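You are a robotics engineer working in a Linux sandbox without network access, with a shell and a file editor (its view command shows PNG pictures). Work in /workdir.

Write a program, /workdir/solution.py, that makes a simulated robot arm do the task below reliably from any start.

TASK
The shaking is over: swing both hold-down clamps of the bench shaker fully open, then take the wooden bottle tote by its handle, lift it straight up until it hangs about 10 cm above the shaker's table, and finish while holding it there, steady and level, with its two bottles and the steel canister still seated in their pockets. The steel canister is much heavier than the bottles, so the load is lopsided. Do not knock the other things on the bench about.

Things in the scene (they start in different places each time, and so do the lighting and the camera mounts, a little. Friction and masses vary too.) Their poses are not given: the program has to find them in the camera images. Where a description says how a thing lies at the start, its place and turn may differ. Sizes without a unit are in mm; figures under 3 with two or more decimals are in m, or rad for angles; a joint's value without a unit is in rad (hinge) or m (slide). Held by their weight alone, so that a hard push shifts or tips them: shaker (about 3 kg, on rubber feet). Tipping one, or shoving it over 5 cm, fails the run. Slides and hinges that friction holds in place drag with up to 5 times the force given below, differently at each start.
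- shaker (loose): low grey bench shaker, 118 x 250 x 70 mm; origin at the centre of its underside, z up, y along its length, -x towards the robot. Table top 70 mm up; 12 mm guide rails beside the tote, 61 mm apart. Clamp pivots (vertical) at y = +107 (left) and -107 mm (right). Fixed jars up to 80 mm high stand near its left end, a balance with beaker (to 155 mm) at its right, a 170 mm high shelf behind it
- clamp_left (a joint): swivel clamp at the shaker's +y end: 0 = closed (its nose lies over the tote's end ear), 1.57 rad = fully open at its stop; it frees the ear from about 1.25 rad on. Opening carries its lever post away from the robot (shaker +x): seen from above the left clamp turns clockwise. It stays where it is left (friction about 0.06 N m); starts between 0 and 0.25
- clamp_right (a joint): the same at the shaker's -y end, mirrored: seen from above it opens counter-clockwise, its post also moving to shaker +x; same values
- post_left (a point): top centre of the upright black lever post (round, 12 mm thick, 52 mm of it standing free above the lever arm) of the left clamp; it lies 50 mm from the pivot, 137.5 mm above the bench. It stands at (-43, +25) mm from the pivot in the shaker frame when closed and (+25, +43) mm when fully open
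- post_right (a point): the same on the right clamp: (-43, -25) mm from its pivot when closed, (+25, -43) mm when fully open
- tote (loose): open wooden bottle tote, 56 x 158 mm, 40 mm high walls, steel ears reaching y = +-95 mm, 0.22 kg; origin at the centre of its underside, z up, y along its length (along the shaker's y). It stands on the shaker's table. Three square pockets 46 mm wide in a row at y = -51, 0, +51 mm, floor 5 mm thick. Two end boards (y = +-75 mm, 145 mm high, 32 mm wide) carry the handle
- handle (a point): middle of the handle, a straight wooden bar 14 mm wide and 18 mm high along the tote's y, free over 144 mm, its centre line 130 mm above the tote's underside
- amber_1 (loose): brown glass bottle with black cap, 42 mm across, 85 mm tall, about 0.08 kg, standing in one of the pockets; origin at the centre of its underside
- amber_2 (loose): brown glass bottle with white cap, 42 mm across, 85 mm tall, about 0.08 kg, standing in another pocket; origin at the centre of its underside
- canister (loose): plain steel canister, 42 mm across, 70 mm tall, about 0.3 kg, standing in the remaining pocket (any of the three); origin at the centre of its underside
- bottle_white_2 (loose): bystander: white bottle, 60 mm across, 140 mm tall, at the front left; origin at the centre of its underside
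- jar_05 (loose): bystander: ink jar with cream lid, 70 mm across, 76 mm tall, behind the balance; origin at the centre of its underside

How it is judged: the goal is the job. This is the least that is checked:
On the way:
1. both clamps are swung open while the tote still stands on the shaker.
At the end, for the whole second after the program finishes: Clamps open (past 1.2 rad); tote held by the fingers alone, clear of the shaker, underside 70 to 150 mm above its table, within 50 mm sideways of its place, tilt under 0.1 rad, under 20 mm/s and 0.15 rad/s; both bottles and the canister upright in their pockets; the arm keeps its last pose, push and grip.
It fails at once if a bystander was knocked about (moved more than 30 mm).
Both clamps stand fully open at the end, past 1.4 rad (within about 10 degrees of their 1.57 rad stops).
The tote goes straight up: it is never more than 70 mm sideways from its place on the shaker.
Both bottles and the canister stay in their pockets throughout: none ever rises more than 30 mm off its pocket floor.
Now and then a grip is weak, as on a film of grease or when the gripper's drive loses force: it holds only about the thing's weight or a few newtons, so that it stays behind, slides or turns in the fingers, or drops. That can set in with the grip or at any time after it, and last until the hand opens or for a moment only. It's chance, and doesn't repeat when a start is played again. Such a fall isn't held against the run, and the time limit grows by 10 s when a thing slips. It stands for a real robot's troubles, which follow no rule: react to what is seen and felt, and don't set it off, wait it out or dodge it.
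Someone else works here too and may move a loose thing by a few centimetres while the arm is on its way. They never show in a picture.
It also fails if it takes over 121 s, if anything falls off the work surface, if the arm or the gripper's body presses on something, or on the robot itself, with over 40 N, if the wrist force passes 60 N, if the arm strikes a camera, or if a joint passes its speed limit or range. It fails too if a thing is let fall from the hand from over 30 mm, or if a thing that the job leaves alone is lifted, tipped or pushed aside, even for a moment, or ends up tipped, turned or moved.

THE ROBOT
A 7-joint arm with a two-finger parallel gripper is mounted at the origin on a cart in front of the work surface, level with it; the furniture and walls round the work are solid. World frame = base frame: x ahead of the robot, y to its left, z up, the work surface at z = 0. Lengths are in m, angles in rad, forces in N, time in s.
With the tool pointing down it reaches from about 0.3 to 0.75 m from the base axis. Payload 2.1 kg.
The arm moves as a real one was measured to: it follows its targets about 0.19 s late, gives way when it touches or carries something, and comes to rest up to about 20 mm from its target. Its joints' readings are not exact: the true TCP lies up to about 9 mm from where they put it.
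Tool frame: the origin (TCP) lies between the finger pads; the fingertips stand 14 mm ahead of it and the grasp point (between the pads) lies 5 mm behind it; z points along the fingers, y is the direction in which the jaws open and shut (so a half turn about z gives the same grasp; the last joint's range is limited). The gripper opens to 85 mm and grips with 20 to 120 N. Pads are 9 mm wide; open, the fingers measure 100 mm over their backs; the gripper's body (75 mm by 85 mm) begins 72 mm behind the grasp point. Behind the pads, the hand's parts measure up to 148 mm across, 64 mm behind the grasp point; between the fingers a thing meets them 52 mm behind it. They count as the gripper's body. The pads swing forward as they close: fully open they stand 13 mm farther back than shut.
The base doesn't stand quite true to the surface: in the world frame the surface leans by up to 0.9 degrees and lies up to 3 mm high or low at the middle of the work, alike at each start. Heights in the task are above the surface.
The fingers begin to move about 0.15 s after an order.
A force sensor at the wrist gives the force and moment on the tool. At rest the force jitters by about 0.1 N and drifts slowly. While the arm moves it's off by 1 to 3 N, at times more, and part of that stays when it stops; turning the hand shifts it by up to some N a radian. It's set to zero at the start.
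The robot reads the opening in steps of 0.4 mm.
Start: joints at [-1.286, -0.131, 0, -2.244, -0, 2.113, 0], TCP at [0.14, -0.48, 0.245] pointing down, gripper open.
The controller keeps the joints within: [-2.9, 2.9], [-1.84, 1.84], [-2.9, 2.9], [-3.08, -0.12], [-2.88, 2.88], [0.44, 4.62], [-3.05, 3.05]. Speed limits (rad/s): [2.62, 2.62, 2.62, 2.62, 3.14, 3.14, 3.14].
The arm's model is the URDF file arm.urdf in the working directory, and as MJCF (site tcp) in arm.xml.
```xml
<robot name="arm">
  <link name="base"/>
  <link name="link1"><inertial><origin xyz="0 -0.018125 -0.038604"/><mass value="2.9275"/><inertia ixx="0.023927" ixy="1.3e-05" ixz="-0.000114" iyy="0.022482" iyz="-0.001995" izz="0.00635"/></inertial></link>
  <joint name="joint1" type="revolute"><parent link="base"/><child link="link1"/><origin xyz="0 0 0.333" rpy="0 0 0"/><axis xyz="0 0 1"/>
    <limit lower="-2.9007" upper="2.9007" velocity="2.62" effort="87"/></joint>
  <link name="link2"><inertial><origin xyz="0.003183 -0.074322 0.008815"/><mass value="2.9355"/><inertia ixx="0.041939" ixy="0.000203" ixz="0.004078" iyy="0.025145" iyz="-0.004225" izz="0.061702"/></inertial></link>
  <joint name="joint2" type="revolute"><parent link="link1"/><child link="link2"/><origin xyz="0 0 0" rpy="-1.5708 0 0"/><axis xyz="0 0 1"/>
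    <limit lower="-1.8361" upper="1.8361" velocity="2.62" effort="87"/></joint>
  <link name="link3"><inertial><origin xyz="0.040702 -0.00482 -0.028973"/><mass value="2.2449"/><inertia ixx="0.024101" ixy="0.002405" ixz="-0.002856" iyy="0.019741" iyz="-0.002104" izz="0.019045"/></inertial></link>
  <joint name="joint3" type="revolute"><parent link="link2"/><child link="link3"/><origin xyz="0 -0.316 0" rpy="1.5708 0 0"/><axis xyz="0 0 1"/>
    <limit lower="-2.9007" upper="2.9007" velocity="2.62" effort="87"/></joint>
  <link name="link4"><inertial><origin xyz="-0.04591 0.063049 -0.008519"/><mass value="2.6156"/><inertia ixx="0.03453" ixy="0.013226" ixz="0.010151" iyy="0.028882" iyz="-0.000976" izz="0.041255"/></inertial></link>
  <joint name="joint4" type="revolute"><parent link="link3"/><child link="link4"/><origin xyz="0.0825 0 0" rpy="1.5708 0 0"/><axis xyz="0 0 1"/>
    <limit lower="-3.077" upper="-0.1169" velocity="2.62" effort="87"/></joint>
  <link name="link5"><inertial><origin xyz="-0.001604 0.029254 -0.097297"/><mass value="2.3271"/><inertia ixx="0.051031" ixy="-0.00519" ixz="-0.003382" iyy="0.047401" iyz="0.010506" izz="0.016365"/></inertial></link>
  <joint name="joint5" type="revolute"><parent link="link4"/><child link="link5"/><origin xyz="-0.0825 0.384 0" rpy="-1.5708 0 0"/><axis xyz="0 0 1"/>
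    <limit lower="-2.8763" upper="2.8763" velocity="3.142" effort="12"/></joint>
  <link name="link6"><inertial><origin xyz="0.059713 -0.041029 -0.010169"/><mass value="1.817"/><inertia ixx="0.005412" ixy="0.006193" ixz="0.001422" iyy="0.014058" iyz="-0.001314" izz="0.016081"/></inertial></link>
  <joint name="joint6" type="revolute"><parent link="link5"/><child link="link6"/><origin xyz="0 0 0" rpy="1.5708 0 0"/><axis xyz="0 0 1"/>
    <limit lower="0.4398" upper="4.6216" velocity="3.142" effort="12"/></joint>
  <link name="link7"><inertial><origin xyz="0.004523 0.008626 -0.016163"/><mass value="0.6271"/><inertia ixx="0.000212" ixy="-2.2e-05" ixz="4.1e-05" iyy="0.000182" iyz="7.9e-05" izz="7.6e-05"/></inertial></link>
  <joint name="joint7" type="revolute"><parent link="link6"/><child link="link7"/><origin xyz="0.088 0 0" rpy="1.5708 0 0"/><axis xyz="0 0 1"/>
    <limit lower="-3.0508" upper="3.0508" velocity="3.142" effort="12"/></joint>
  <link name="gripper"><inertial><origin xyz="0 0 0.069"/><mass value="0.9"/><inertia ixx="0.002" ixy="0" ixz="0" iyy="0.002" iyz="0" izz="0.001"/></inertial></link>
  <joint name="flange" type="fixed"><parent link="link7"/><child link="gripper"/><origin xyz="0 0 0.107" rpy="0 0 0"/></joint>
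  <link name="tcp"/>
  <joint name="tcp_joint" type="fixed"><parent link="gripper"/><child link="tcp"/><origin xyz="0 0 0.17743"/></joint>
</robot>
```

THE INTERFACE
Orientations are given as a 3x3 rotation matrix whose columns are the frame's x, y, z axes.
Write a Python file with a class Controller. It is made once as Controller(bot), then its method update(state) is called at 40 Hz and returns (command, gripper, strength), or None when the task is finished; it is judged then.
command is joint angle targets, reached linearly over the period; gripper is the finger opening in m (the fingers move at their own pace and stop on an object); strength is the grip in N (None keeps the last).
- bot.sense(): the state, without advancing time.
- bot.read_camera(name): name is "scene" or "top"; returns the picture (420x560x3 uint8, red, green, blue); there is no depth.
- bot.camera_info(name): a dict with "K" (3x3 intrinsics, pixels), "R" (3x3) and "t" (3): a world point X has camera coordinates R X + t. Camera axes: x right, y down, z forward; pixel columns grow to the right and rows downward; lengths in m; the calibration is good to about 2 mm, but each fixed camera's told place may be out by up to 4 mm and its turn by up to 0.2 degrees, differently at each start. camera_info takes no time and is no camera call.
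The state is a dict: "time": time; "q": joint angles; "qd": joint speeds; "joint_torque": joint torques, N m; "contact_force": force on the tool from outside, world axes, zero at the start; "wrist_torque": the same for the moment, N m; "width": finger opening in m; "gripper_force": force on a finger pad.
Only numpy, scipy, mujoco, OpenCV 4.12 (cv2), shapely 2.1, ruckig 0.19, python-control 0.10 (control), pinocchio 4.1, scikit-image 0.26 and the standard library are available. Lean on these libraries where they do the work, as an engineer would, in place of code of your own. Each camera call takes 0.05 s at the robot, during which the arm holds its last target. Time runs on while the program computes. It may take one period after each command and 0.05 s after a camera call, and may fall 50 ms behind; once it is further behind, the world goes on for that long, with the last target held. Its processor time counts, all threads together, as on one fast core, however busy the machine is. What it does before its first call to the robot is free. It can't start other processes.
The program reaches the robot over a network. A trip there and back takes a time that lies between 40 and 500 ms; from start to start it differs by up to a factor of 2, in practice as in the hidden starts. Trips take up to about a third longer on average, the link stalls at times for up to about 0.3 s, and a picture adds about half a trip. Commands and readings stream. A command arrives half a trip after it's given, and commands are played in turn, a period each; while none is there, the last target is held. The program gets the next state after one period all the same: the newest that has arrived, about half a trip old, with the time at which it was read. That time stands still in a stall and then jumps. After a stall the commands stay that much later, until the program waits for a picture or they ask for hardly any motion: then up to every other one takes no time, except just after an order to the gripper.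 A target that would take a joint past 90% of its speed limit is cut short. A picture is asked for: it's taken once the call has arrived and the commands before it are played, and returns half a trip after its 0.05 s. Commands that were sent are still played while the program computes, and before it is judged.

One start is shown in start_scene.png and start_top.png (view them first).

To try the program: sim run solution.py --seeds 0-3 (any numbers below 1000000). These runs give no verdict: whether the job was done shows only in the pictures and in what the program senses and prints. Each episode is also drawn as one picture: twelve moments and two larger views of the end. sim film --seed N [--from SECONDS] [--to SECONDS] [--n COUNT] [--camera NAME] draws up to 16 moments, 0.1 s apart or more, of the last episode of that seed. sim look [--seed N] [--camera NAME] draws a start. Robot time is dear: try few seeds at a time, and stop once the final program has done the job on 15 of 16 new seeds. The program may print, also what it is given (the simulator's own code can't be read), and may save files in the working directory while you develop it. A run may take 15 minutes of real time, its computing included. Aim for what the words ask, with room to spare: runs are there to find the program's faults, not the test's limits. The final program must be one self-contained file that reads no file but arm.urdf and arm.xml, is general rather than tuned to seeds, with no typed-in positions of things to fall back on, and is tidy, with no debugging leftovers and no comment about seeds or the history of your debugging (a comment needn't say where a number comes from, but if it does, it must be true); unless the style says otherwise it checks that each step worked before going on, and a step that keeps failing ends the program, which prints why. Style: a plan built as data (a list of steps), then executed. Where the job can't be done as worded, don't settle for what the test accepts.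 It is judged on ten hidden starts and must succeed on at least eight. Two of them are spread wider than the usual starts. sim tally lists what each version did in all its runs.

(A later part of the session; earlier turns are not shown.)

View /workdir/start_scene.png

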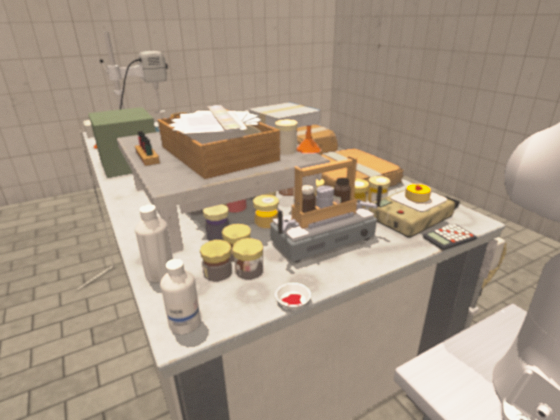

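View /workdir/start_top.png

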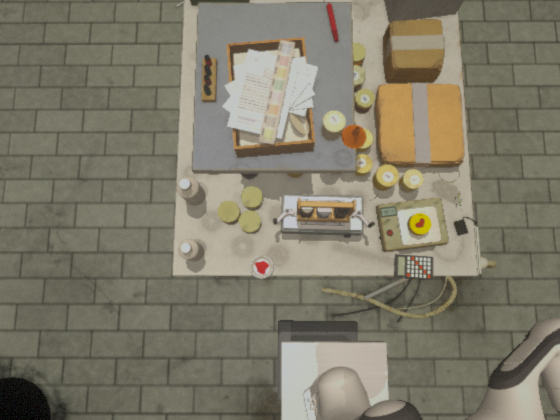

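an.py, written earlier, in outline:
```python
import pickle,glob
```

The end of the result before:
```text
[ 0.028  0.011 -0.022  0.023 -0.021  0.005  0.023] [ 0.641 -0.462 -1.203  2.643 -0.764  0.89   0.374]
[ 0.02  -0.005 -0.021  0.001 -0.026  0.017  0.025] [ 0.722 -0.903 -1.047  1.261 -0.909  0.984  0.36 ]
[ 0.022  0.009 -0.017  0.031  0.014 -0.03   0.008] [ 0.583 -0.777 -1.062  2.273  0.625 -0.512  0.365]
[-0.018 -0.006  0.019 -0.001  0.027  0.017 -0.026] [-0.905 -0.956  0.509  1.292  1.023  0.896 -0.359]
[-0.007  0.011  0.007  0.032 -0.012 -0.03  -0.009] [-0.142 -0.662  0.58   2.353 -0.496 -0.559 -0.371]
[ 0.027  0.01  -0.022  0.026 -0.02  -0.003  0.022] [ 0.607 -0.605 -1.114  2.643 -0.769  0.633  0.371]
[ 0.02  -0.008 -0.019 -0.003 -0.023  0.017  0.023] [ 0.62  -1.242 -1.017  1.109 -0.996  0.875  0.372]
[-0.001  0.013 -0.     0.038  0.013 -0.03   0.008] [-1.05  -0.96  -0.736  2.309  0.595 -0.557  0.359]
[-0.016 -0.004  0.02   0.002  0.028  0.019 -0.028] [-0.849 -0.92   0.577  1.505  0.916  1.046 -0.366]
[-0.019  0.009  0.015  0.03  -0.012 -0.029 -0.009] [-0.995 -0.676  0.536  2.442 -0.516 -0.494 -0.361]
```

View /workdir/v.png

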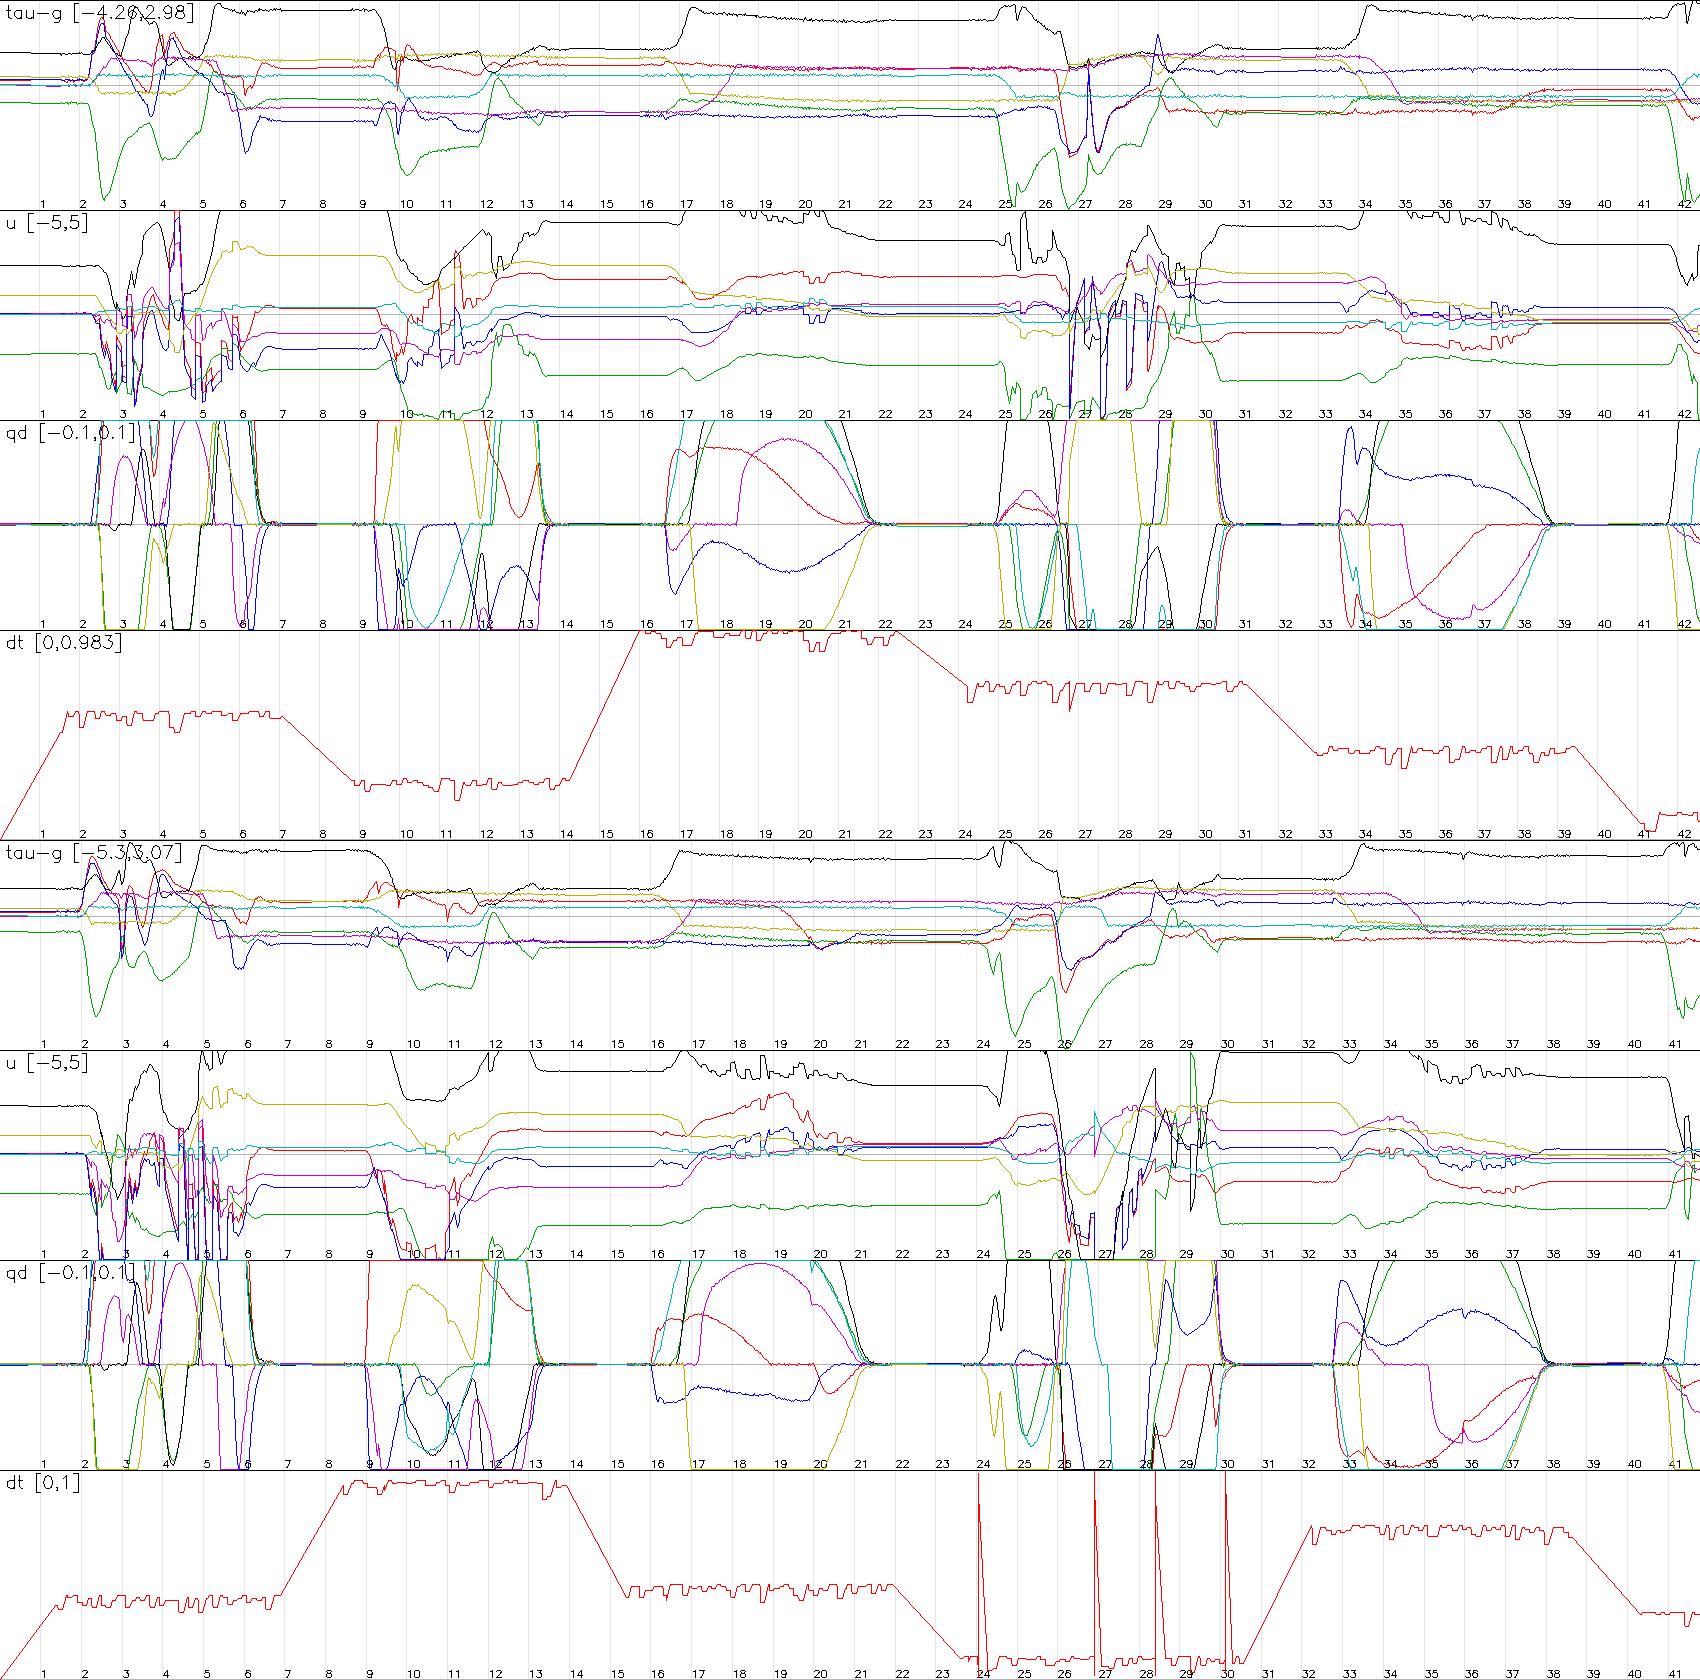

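```bash
cd /workdir; cat > an3.py <<'E'
from an import *
from scipy.optimize import least_squares
np.set_printoptions(precision=3,suppress=True,linewidth=200)
k=Kinematics();D=[];M=[]
for f in sorted(glob.glob('data/e*.pkl')):
    log,pics=pickle.load(open(f,'rb'))
    t=np.array([s['time'] for s,_ in log]);q=np.array([s['q'] for s,_ in log]);c=np.array([c for _,c in log]);qd=np.array([s['qd'] for s,_ in log])
    tau=np.array([s['joint_torque'] for s,_ in log]);g=[]
    for a in q:
        k.data.qpos[:]=a;mujoco.mj_forward(k.model,k.data);g.append(k.data.qfrc_bias.copy())
    r=tau-g
    D.append((np.array([-1.286, -0.131, 0, -2.244, -0, 2.113, 0])-q[3],r[1:15].mean(0),k.jacobian(q[3])))
    for i in range(40,len(t)-1):
        if t[i+1]-t[i]>1: D.append((c[i]-q[i+1],r[i-10:i].mean(0),k.jacobian(q[i])))
    M+=[(r[i],qd[i],k.jacobian(q[i])) for i in range(len(t)) if abs(qd[i]).max()<.4]
def res(x):
    return np.concatenate([(np.diag(x[:7])+J.T@np.diag([x[7]]*3+[x[8]]*3)@J)@dq-(r-x[9]*J[2]-x[10]*J[3:].T@np.cross(J[3:,6],UP)) for dq,r,J in D])
s=least_squares(res,[40,30,50,25,35,25,10,750,15,0,0]);print(s.x,np.std(s.fun));print(s.fun.reshape(-1,7))
x=s.x
for j in range(7):
    A=np.array([[np.sign(v[j]),1,v[j]] for r,v,J in M if abs(v[j])>.01]);b=np.array([(r-x[9]*J[2]-x[10]*J[3:].T@np.cross(J[3:,6],UP))[j] for r,v,J in M if abs(v[j])>.01])
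    w=np.linalg.lstsq(A,b)[0];print(j,w,np.std(A@w-b))
E
python an3.py
```

```text
[ 35.203   9.871  43.335  52.381  32.175  19.132   9.62  120.597  14.857   0.507  -0.203] 0.17928860720420228
[[-0.192 -0.09  -0.212 -0.184 -0.014  0.004 -0.021]
 [ 0.152 -0.406  0.007 -0.118 -0.036 -0.091 -0.036]
 [ 0.183 -0.114  0.301  0.037  0.029 -0.014 -0.006]
 [ 0.071  0.145  0.209 -0.001 -0.023 -0.034 -0.007]
 [ 0.196 -0.168  0.27  -0.105 -0.004 -0.012 -0.037]
 [ 0.18   0.01  -0.01  -0.023 -0.042 -0.003 -0.024]
 [-0.195 -0.077 -0.214 -0.185 -0.02   0.001 -0.018]
 [ 0.142 -0.287 -0.056 -0.057 -0.026 -0.062 -0.037]
 [ 0.191  0.04   0.281 -0.054  0.024 -0.018 -0.026]
 [ 0.822  0.262  0.565  0.303  0.033  0.01   0.002]
 [ 0.117 -0.157  0.233 -0.084 -0.016 -0.02  -0.035]
 [ 0.514 -0.008  0.297 -0.168  0.002 -0.019 -0.032]]
0 [ 0.813 -0.111  0.179] 0.4451504912032955
1 [ 1.068 -1.487 -0.148] 0.5193986761396896
2 [ 0.743 -0.252  1.725] 0.38269066320347406
3 [0.736 1.479 0.186] 0.23235534052160503
4 [0.629 0.02  1.283] 0.19067939631118716
5 [ 0.741  0.248 -0.15 ] 0.11090895735445506
6 [ 0.373 -0.001  0.001] 0.026529230998864933
```

```bash
cd /workdir; cat >> an3.py <<'E'
print('----')
for fix in (1,0):
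  def res(x):
    Kq=np.array([40,30,50,25,35,25,10.]) if fix else x[:7]
    return np.concatenate([(np.diag(Kq)+J.T@np.diag([x[7]]*3+[x[8]]*3)@J)@dq-(r-x[9]*J[2]-x[10]*J[3:].T@np.cross(J[3:,6],UP)-x[11:]) for dq,r,J in D])
  s=least_squares(res,[40,30,50,25,35,25,10,750,15,0,0]+[0]*7);print(s.x,np.std(s.fun));print(s.fun.reshape(-1,7))
E
python an3.py | sed -n '/----/,$p'
```

```text
----
[  40.    1342.804   98.596  222.261  671.806  666.546 -292.981  103.933   10.763    2.193   -0.856   -0.208    0.759   -0.117   -0.132    0.009   -0.051    0.025] 0.19134690987266756
[[-0.399 -0.176 -0.329  0.255 -0.005  0.054  0.004]
 [ 0.118 -0.051 -0.28  -0.275 -0.058 -0.095 -0.033]
 [ 0.031  0.132 -0.055  0.313  0.084  0.036 -0.003]
 [ 0.029  0.133  0.066 -0.255  0.063 -0.056 -0.055]
 [-0.081 -0.032  0.345  0.259 -0.059  0.069  0.019]
 [-0.148 -0.063 -0.196 -0.291 -0.096 -0.012  0.084]
 [-0.402 -0.164 -0.331  0.254 -0.011  0.051  0.007]
 [ 0.111 -0.023 -0.292 -0.268 -0.035 -0.086 -0.037]
 [ 0.056 -0.014  0.025  0.396  0.125  0.076 -0.027]
 [ 0.687  0.126  0.535 -0.085  0.091 -0.012 -0.049]
 [-0.144  0.135  0.337  0.122 -0.024  0.019  0.017]
 [ 0.141 -0.003  0.174 -0.423 -0.075 -0.043  0.073]]
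[39.561 18.08  37.819 50.076 32.853 16.494  8.458 81.723 16.705  3.31  -0.63  -0.2    1.373 -0.148 -0.984  0.018 -0.124  0.025] 0.13524983406647742
[[-0.392 -0.077 -0.36   0.012  0.004  0.099  0.004]
 [ 0.082 -0.117 -0.101 -0.066 -0.039 -0.078 -0.024]
 [ 0.03   0.122  0.178  0.101  0.031 -0.008  0.004]
 [-0.138  0.184  0.034 -0.052 -0.06  -0.035  0.042]
 [-0.076 -0.041  0.056 -0.037  0.052 -0.021 -0.   ]
 [ 0.021 -0.038 -0.095 -0.061  0.025 -0.004 -0.027]
 [-0.395 -0.065 -0.362  0.011 -0.002  0.096  0.007]
 [ 0.073 -0.099 -0.099 -0.    -0.026 -0.027 -0.022]
 [ 0.071 -0.036  0.235  0.036 -0.019 -0.041 -0.011]
 [ 0.528  0.062  0.271  0.291 -0.018  0.012  0.054]
 [-0.121  0.095  0.079 -0.034 -0.01   0.015  0.006]
 [ 0.317  0.01   0.165 -0.201  0.063 -0.008 -0.033]]
```

```bash
cd /workdir; cat > an4.py <<'E'
from an import *
from scipy.optimize import least_squares
from scipy.interpolate import interp1d
np.set_printoptions(precision=3,suppress=True,linewidth=200)
k=Kinematics();S=[]
for f in sorted(glob.glob('data/e*.pkl')):
    log,pics=pickle.load(open(f,'rb'))
    t=np.array([s['time'] for s,_ in log]);q=np.array([s['q'] for s,_ in log]);c=np.array([c for _,c in log]);qd=np.array([s['qd'] for s,_ in log])
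    tau=np.array([s['joint_torque'] for s,_ in log])
    cuts=[0]+[i+1 for i in range(len(t)-1) if t[i+1]-t[i]>1]+[len(t)]
    for a,b in zip(cuts,cuts[1:]):
        if b-a<100: continue
        n=np.arange(b-a)*.025;tc=n+np.percentile(t[a:b]-n,90)
        I=[i for i in range(max(a,b-(215 if b-a<250 else 70)),b,2) if abs(qd[i]).max()<.45]
        last=np.zeros((len(t),7))
        for i in range(1,len(t)): last[i]=np.where(abs(qd[i])>.006,np.sign(qd[i]),last[i-1])
        r=[]
        for i in I:
            k.data.qpos[:]=q[i];mujoco.mj_forward(k.model,k.data);r.append(tau[i]-k.data.qfrc_bias)
        S.append((interp1d(tc,c[a:b],axis=0,bounds_error=False,fill_value=(c[a],c[b-1])),t[I],q[I],qd[I],np.array([k.jacobian(v) for v in q[I]]),np.array(r)))
def parts(x):
    for n,(ci,t,q,qd,J,r) in enumerate(S):
        dq=ci(t-x[32+n])-q
        K=np.diag(x[:7])+J.transpose(0,2,1)@np.diag([x[7]]*3+[x[8]]*3)@J
        u=(K@dq[...,None])[...,0]
        yield u,qd,J,r,K
F=np.array([.8,1.05,.78,.7,.72,.74,.37])
def res(x):
    o=[]
    for u,qd,J,r,K in parts(x):
        o.append(((u-x[9:16]-x[16:23]*np.sign(qd)-x[23]*J[:,2]-x[25:32]*qd)*(abs(qd)>.006)).ravel())
    return np.r_[np.concatenate(o),(x[16:23]-F)*50]
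s=least_squares(res,[40,30,50,25,35,25,10,400,15]+[0]*7+list(F)+[0,0]+[0]*7+[.8]*len(S),loss='soft_l1',f_scale=.1);x=s.x
print(x[:9],x[9:16],x[16:23],x[23],x[25:32],x[32:],np.std(s.fun[s.fun!=0]),sep='\n')
u,qd,J,r,K=list(parts(x))[2];print(np.linalg.eigvalsh(np.linalg.inv((J[0]@np.linalg.inv(K[0])@J[0].T)[:3,:3])))
U=np.vstack([p[0] for p in parts(x)]);R=np.vstack([p[3] for p in parts(x)])
cv2.imwrite('v.png',plot([(str(j),np.c_[U[:,j],R[:,j]]) for j in range(7)],np.arange(len(U))*.05))
E
python an4.py
```

View /workdir/v.png

```text
[25.304 10.494 33.112 12.636 30.485 26.942 10.102 76.775  3.646]
[ 0.058  0.707 -0.052 -0.518  0.065 -0.096 -0.029]
[0.549 0.417 0.582 0.362 0.719 0.736 0.326]
2.3445967172222724
[1.499 0.673 1.302 2.008 1.324 1.285 0.486]
[0.693 0.754 0.684 0.775 0.712 0.624 0.677 0.635 0.841 0.63 ]
0.8005420838580084
[107.704 130.391 246.153]
```

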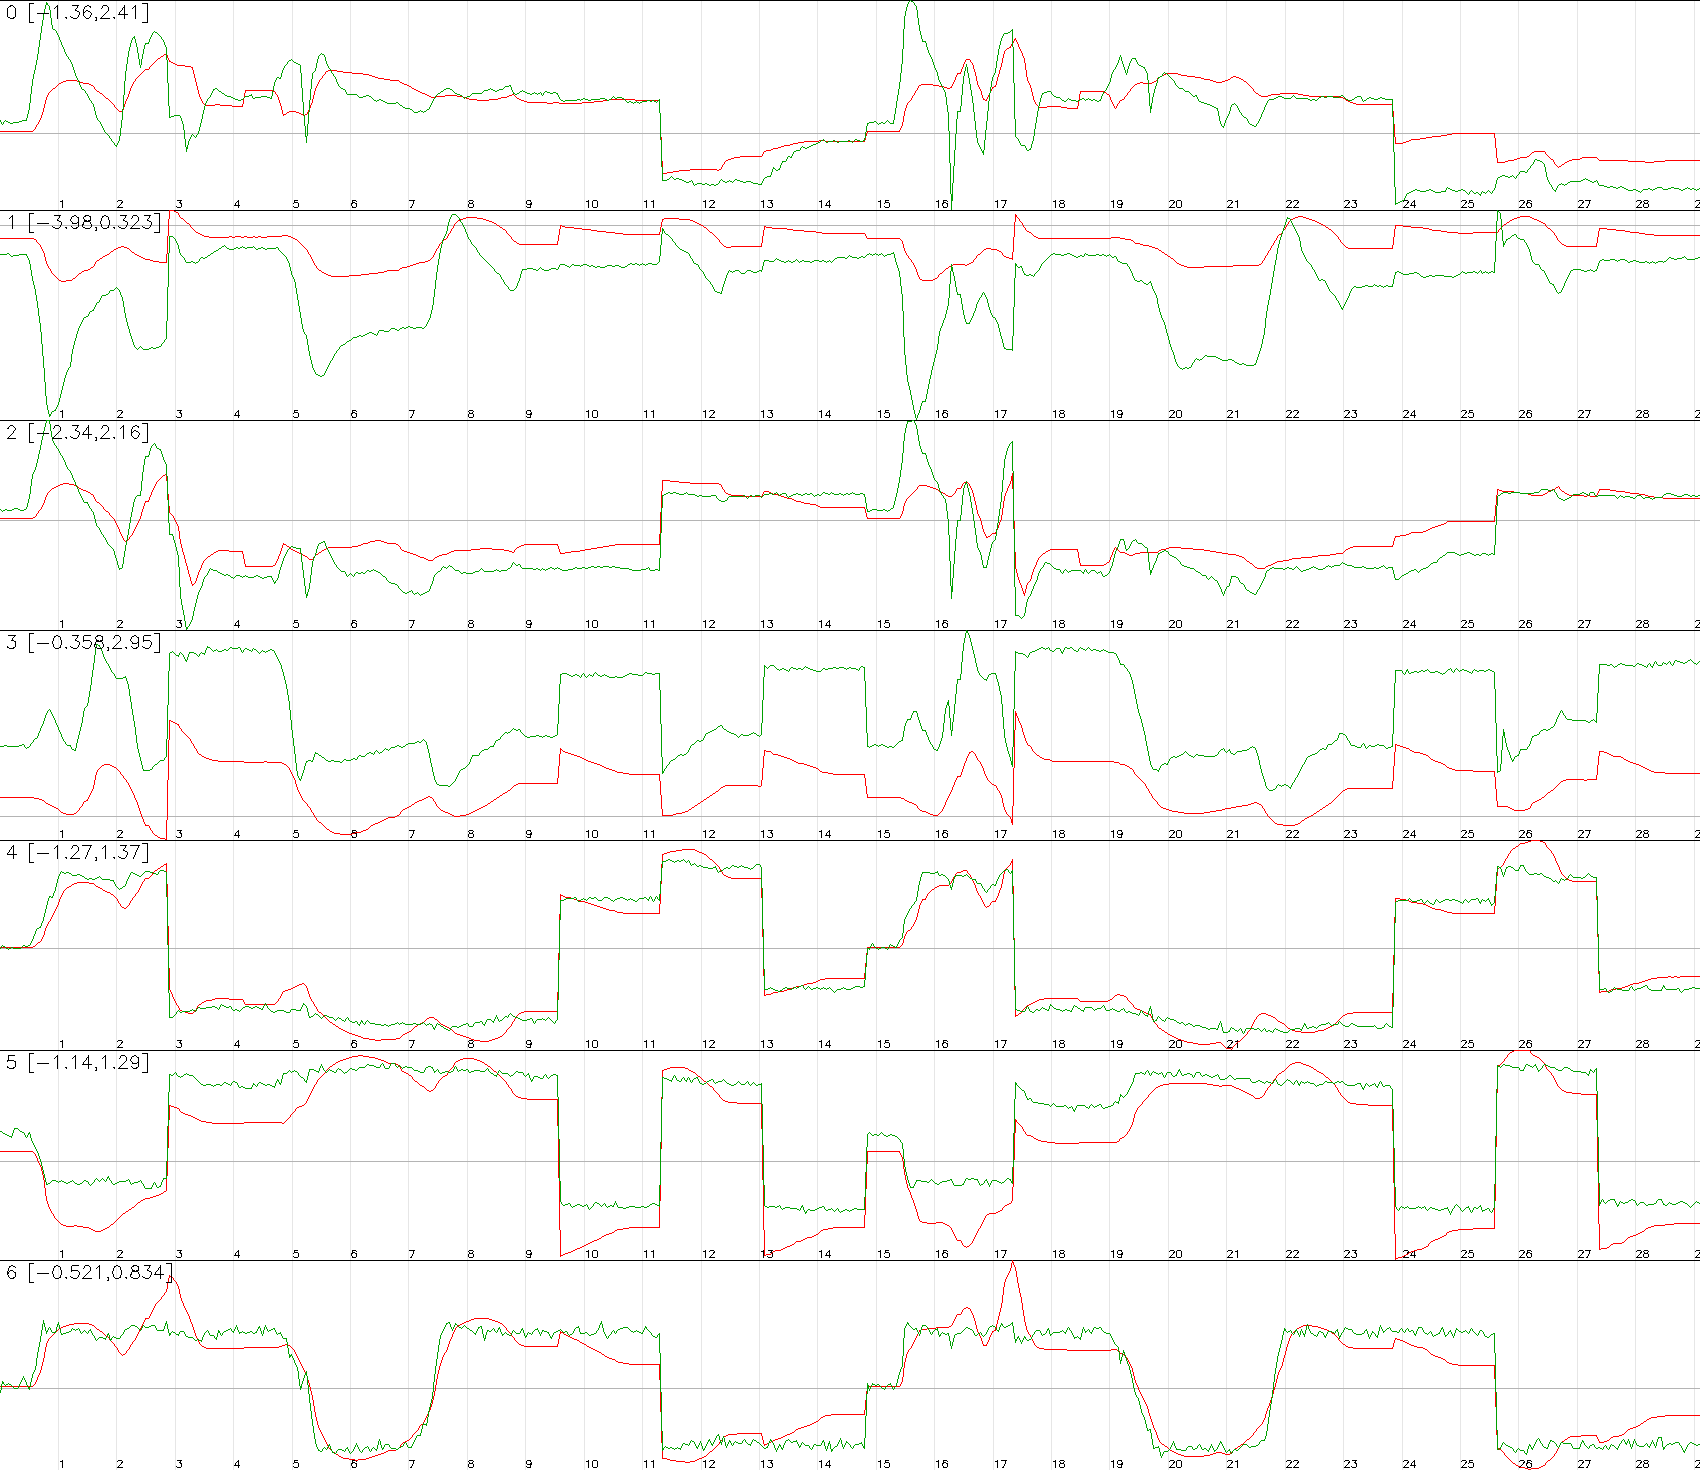

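```bash
cd /workdir; sed -n '1,/^F=/p' an4.py > an5.py; cat >> an5.py <<'E'
def P(x):
    for n,(ci,t,q,qd,J,r) in enumerate(S):
        dq=ci(t-x[32+n])-q
        K=np.diag(x[:7])+J.transpose(0,2,1)@np.diag([x[7]]*3+[x[8]]*3)@J
        m=np.einsum('nij,ni->nj',J[:,3:],np.cross(J[:,3:,6],UP))
        e=np.linalg.solve(K,(r-x[9:16]-x[23]*J[:,2]-x[24]*m+x[25:32]*qd)[...,None])[...,0]
        yield dq,e,J,K
def res(x):
    return np.concatenate([np.c_[dq-e,4*(J[:,:3]@(dq-e)[...,None])[...,0]].ravel() for dq,e,J,K in P(x)])*1e3
s=least_squares(res,[40,30,50,25,35,25,10,400,15]+[0]*7+list(F)+[0,0]+[0]*7+[.7]*len(S),loss='soft_l1',f_scale=1,x_scale='jac');x=s.x
print(x[:9],x[9:16],x[23:25],x[25:32],x[32:],np.median(abs(s.fun)),sep='\n')
dq,e,J,K=list(P(x))[2];print(np.linalg.eigh(np.linalg.inv((J[0]@np.linalg.inv(K[0])@J[0].T)[:3,:3])))
U=np.vstack([p[0] for p in P(x)]);R=np.vstack([p[1] for p in P(x)])
cv2.imwrite('v.png',plot([(str(j),np.c_[U[:,j],R[:,j]]) for j in range(7)],np.arange(len(U))*.05))
E
python an5.py
```

View /workdir/v.png

```text
[ 40.067  49.11   53.607  36.928  36.402  24.513  14.063 186.951   6.17 ]
[-0.218  0.632 -0.213 -0.38  -0.017 -0.078  0.037]
[ 1.816 -0.724]
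[5.057 9.857 6.22  7.736 2.822 2.132 1.639]
[0.668 0.711 0.693 0.739 0.686 0.61  0.643 0.668 0.805 0.591]
1.6545106157259368
EighResult(eigenvalues=array([268.332, 275.512, 578.838]), eigenvectors=array([[ 0.067, -0.652, -0.755],
       [ 0.932,  0.312, -0.187],
       [ 0.357, -0.691,  0.628]]))
```

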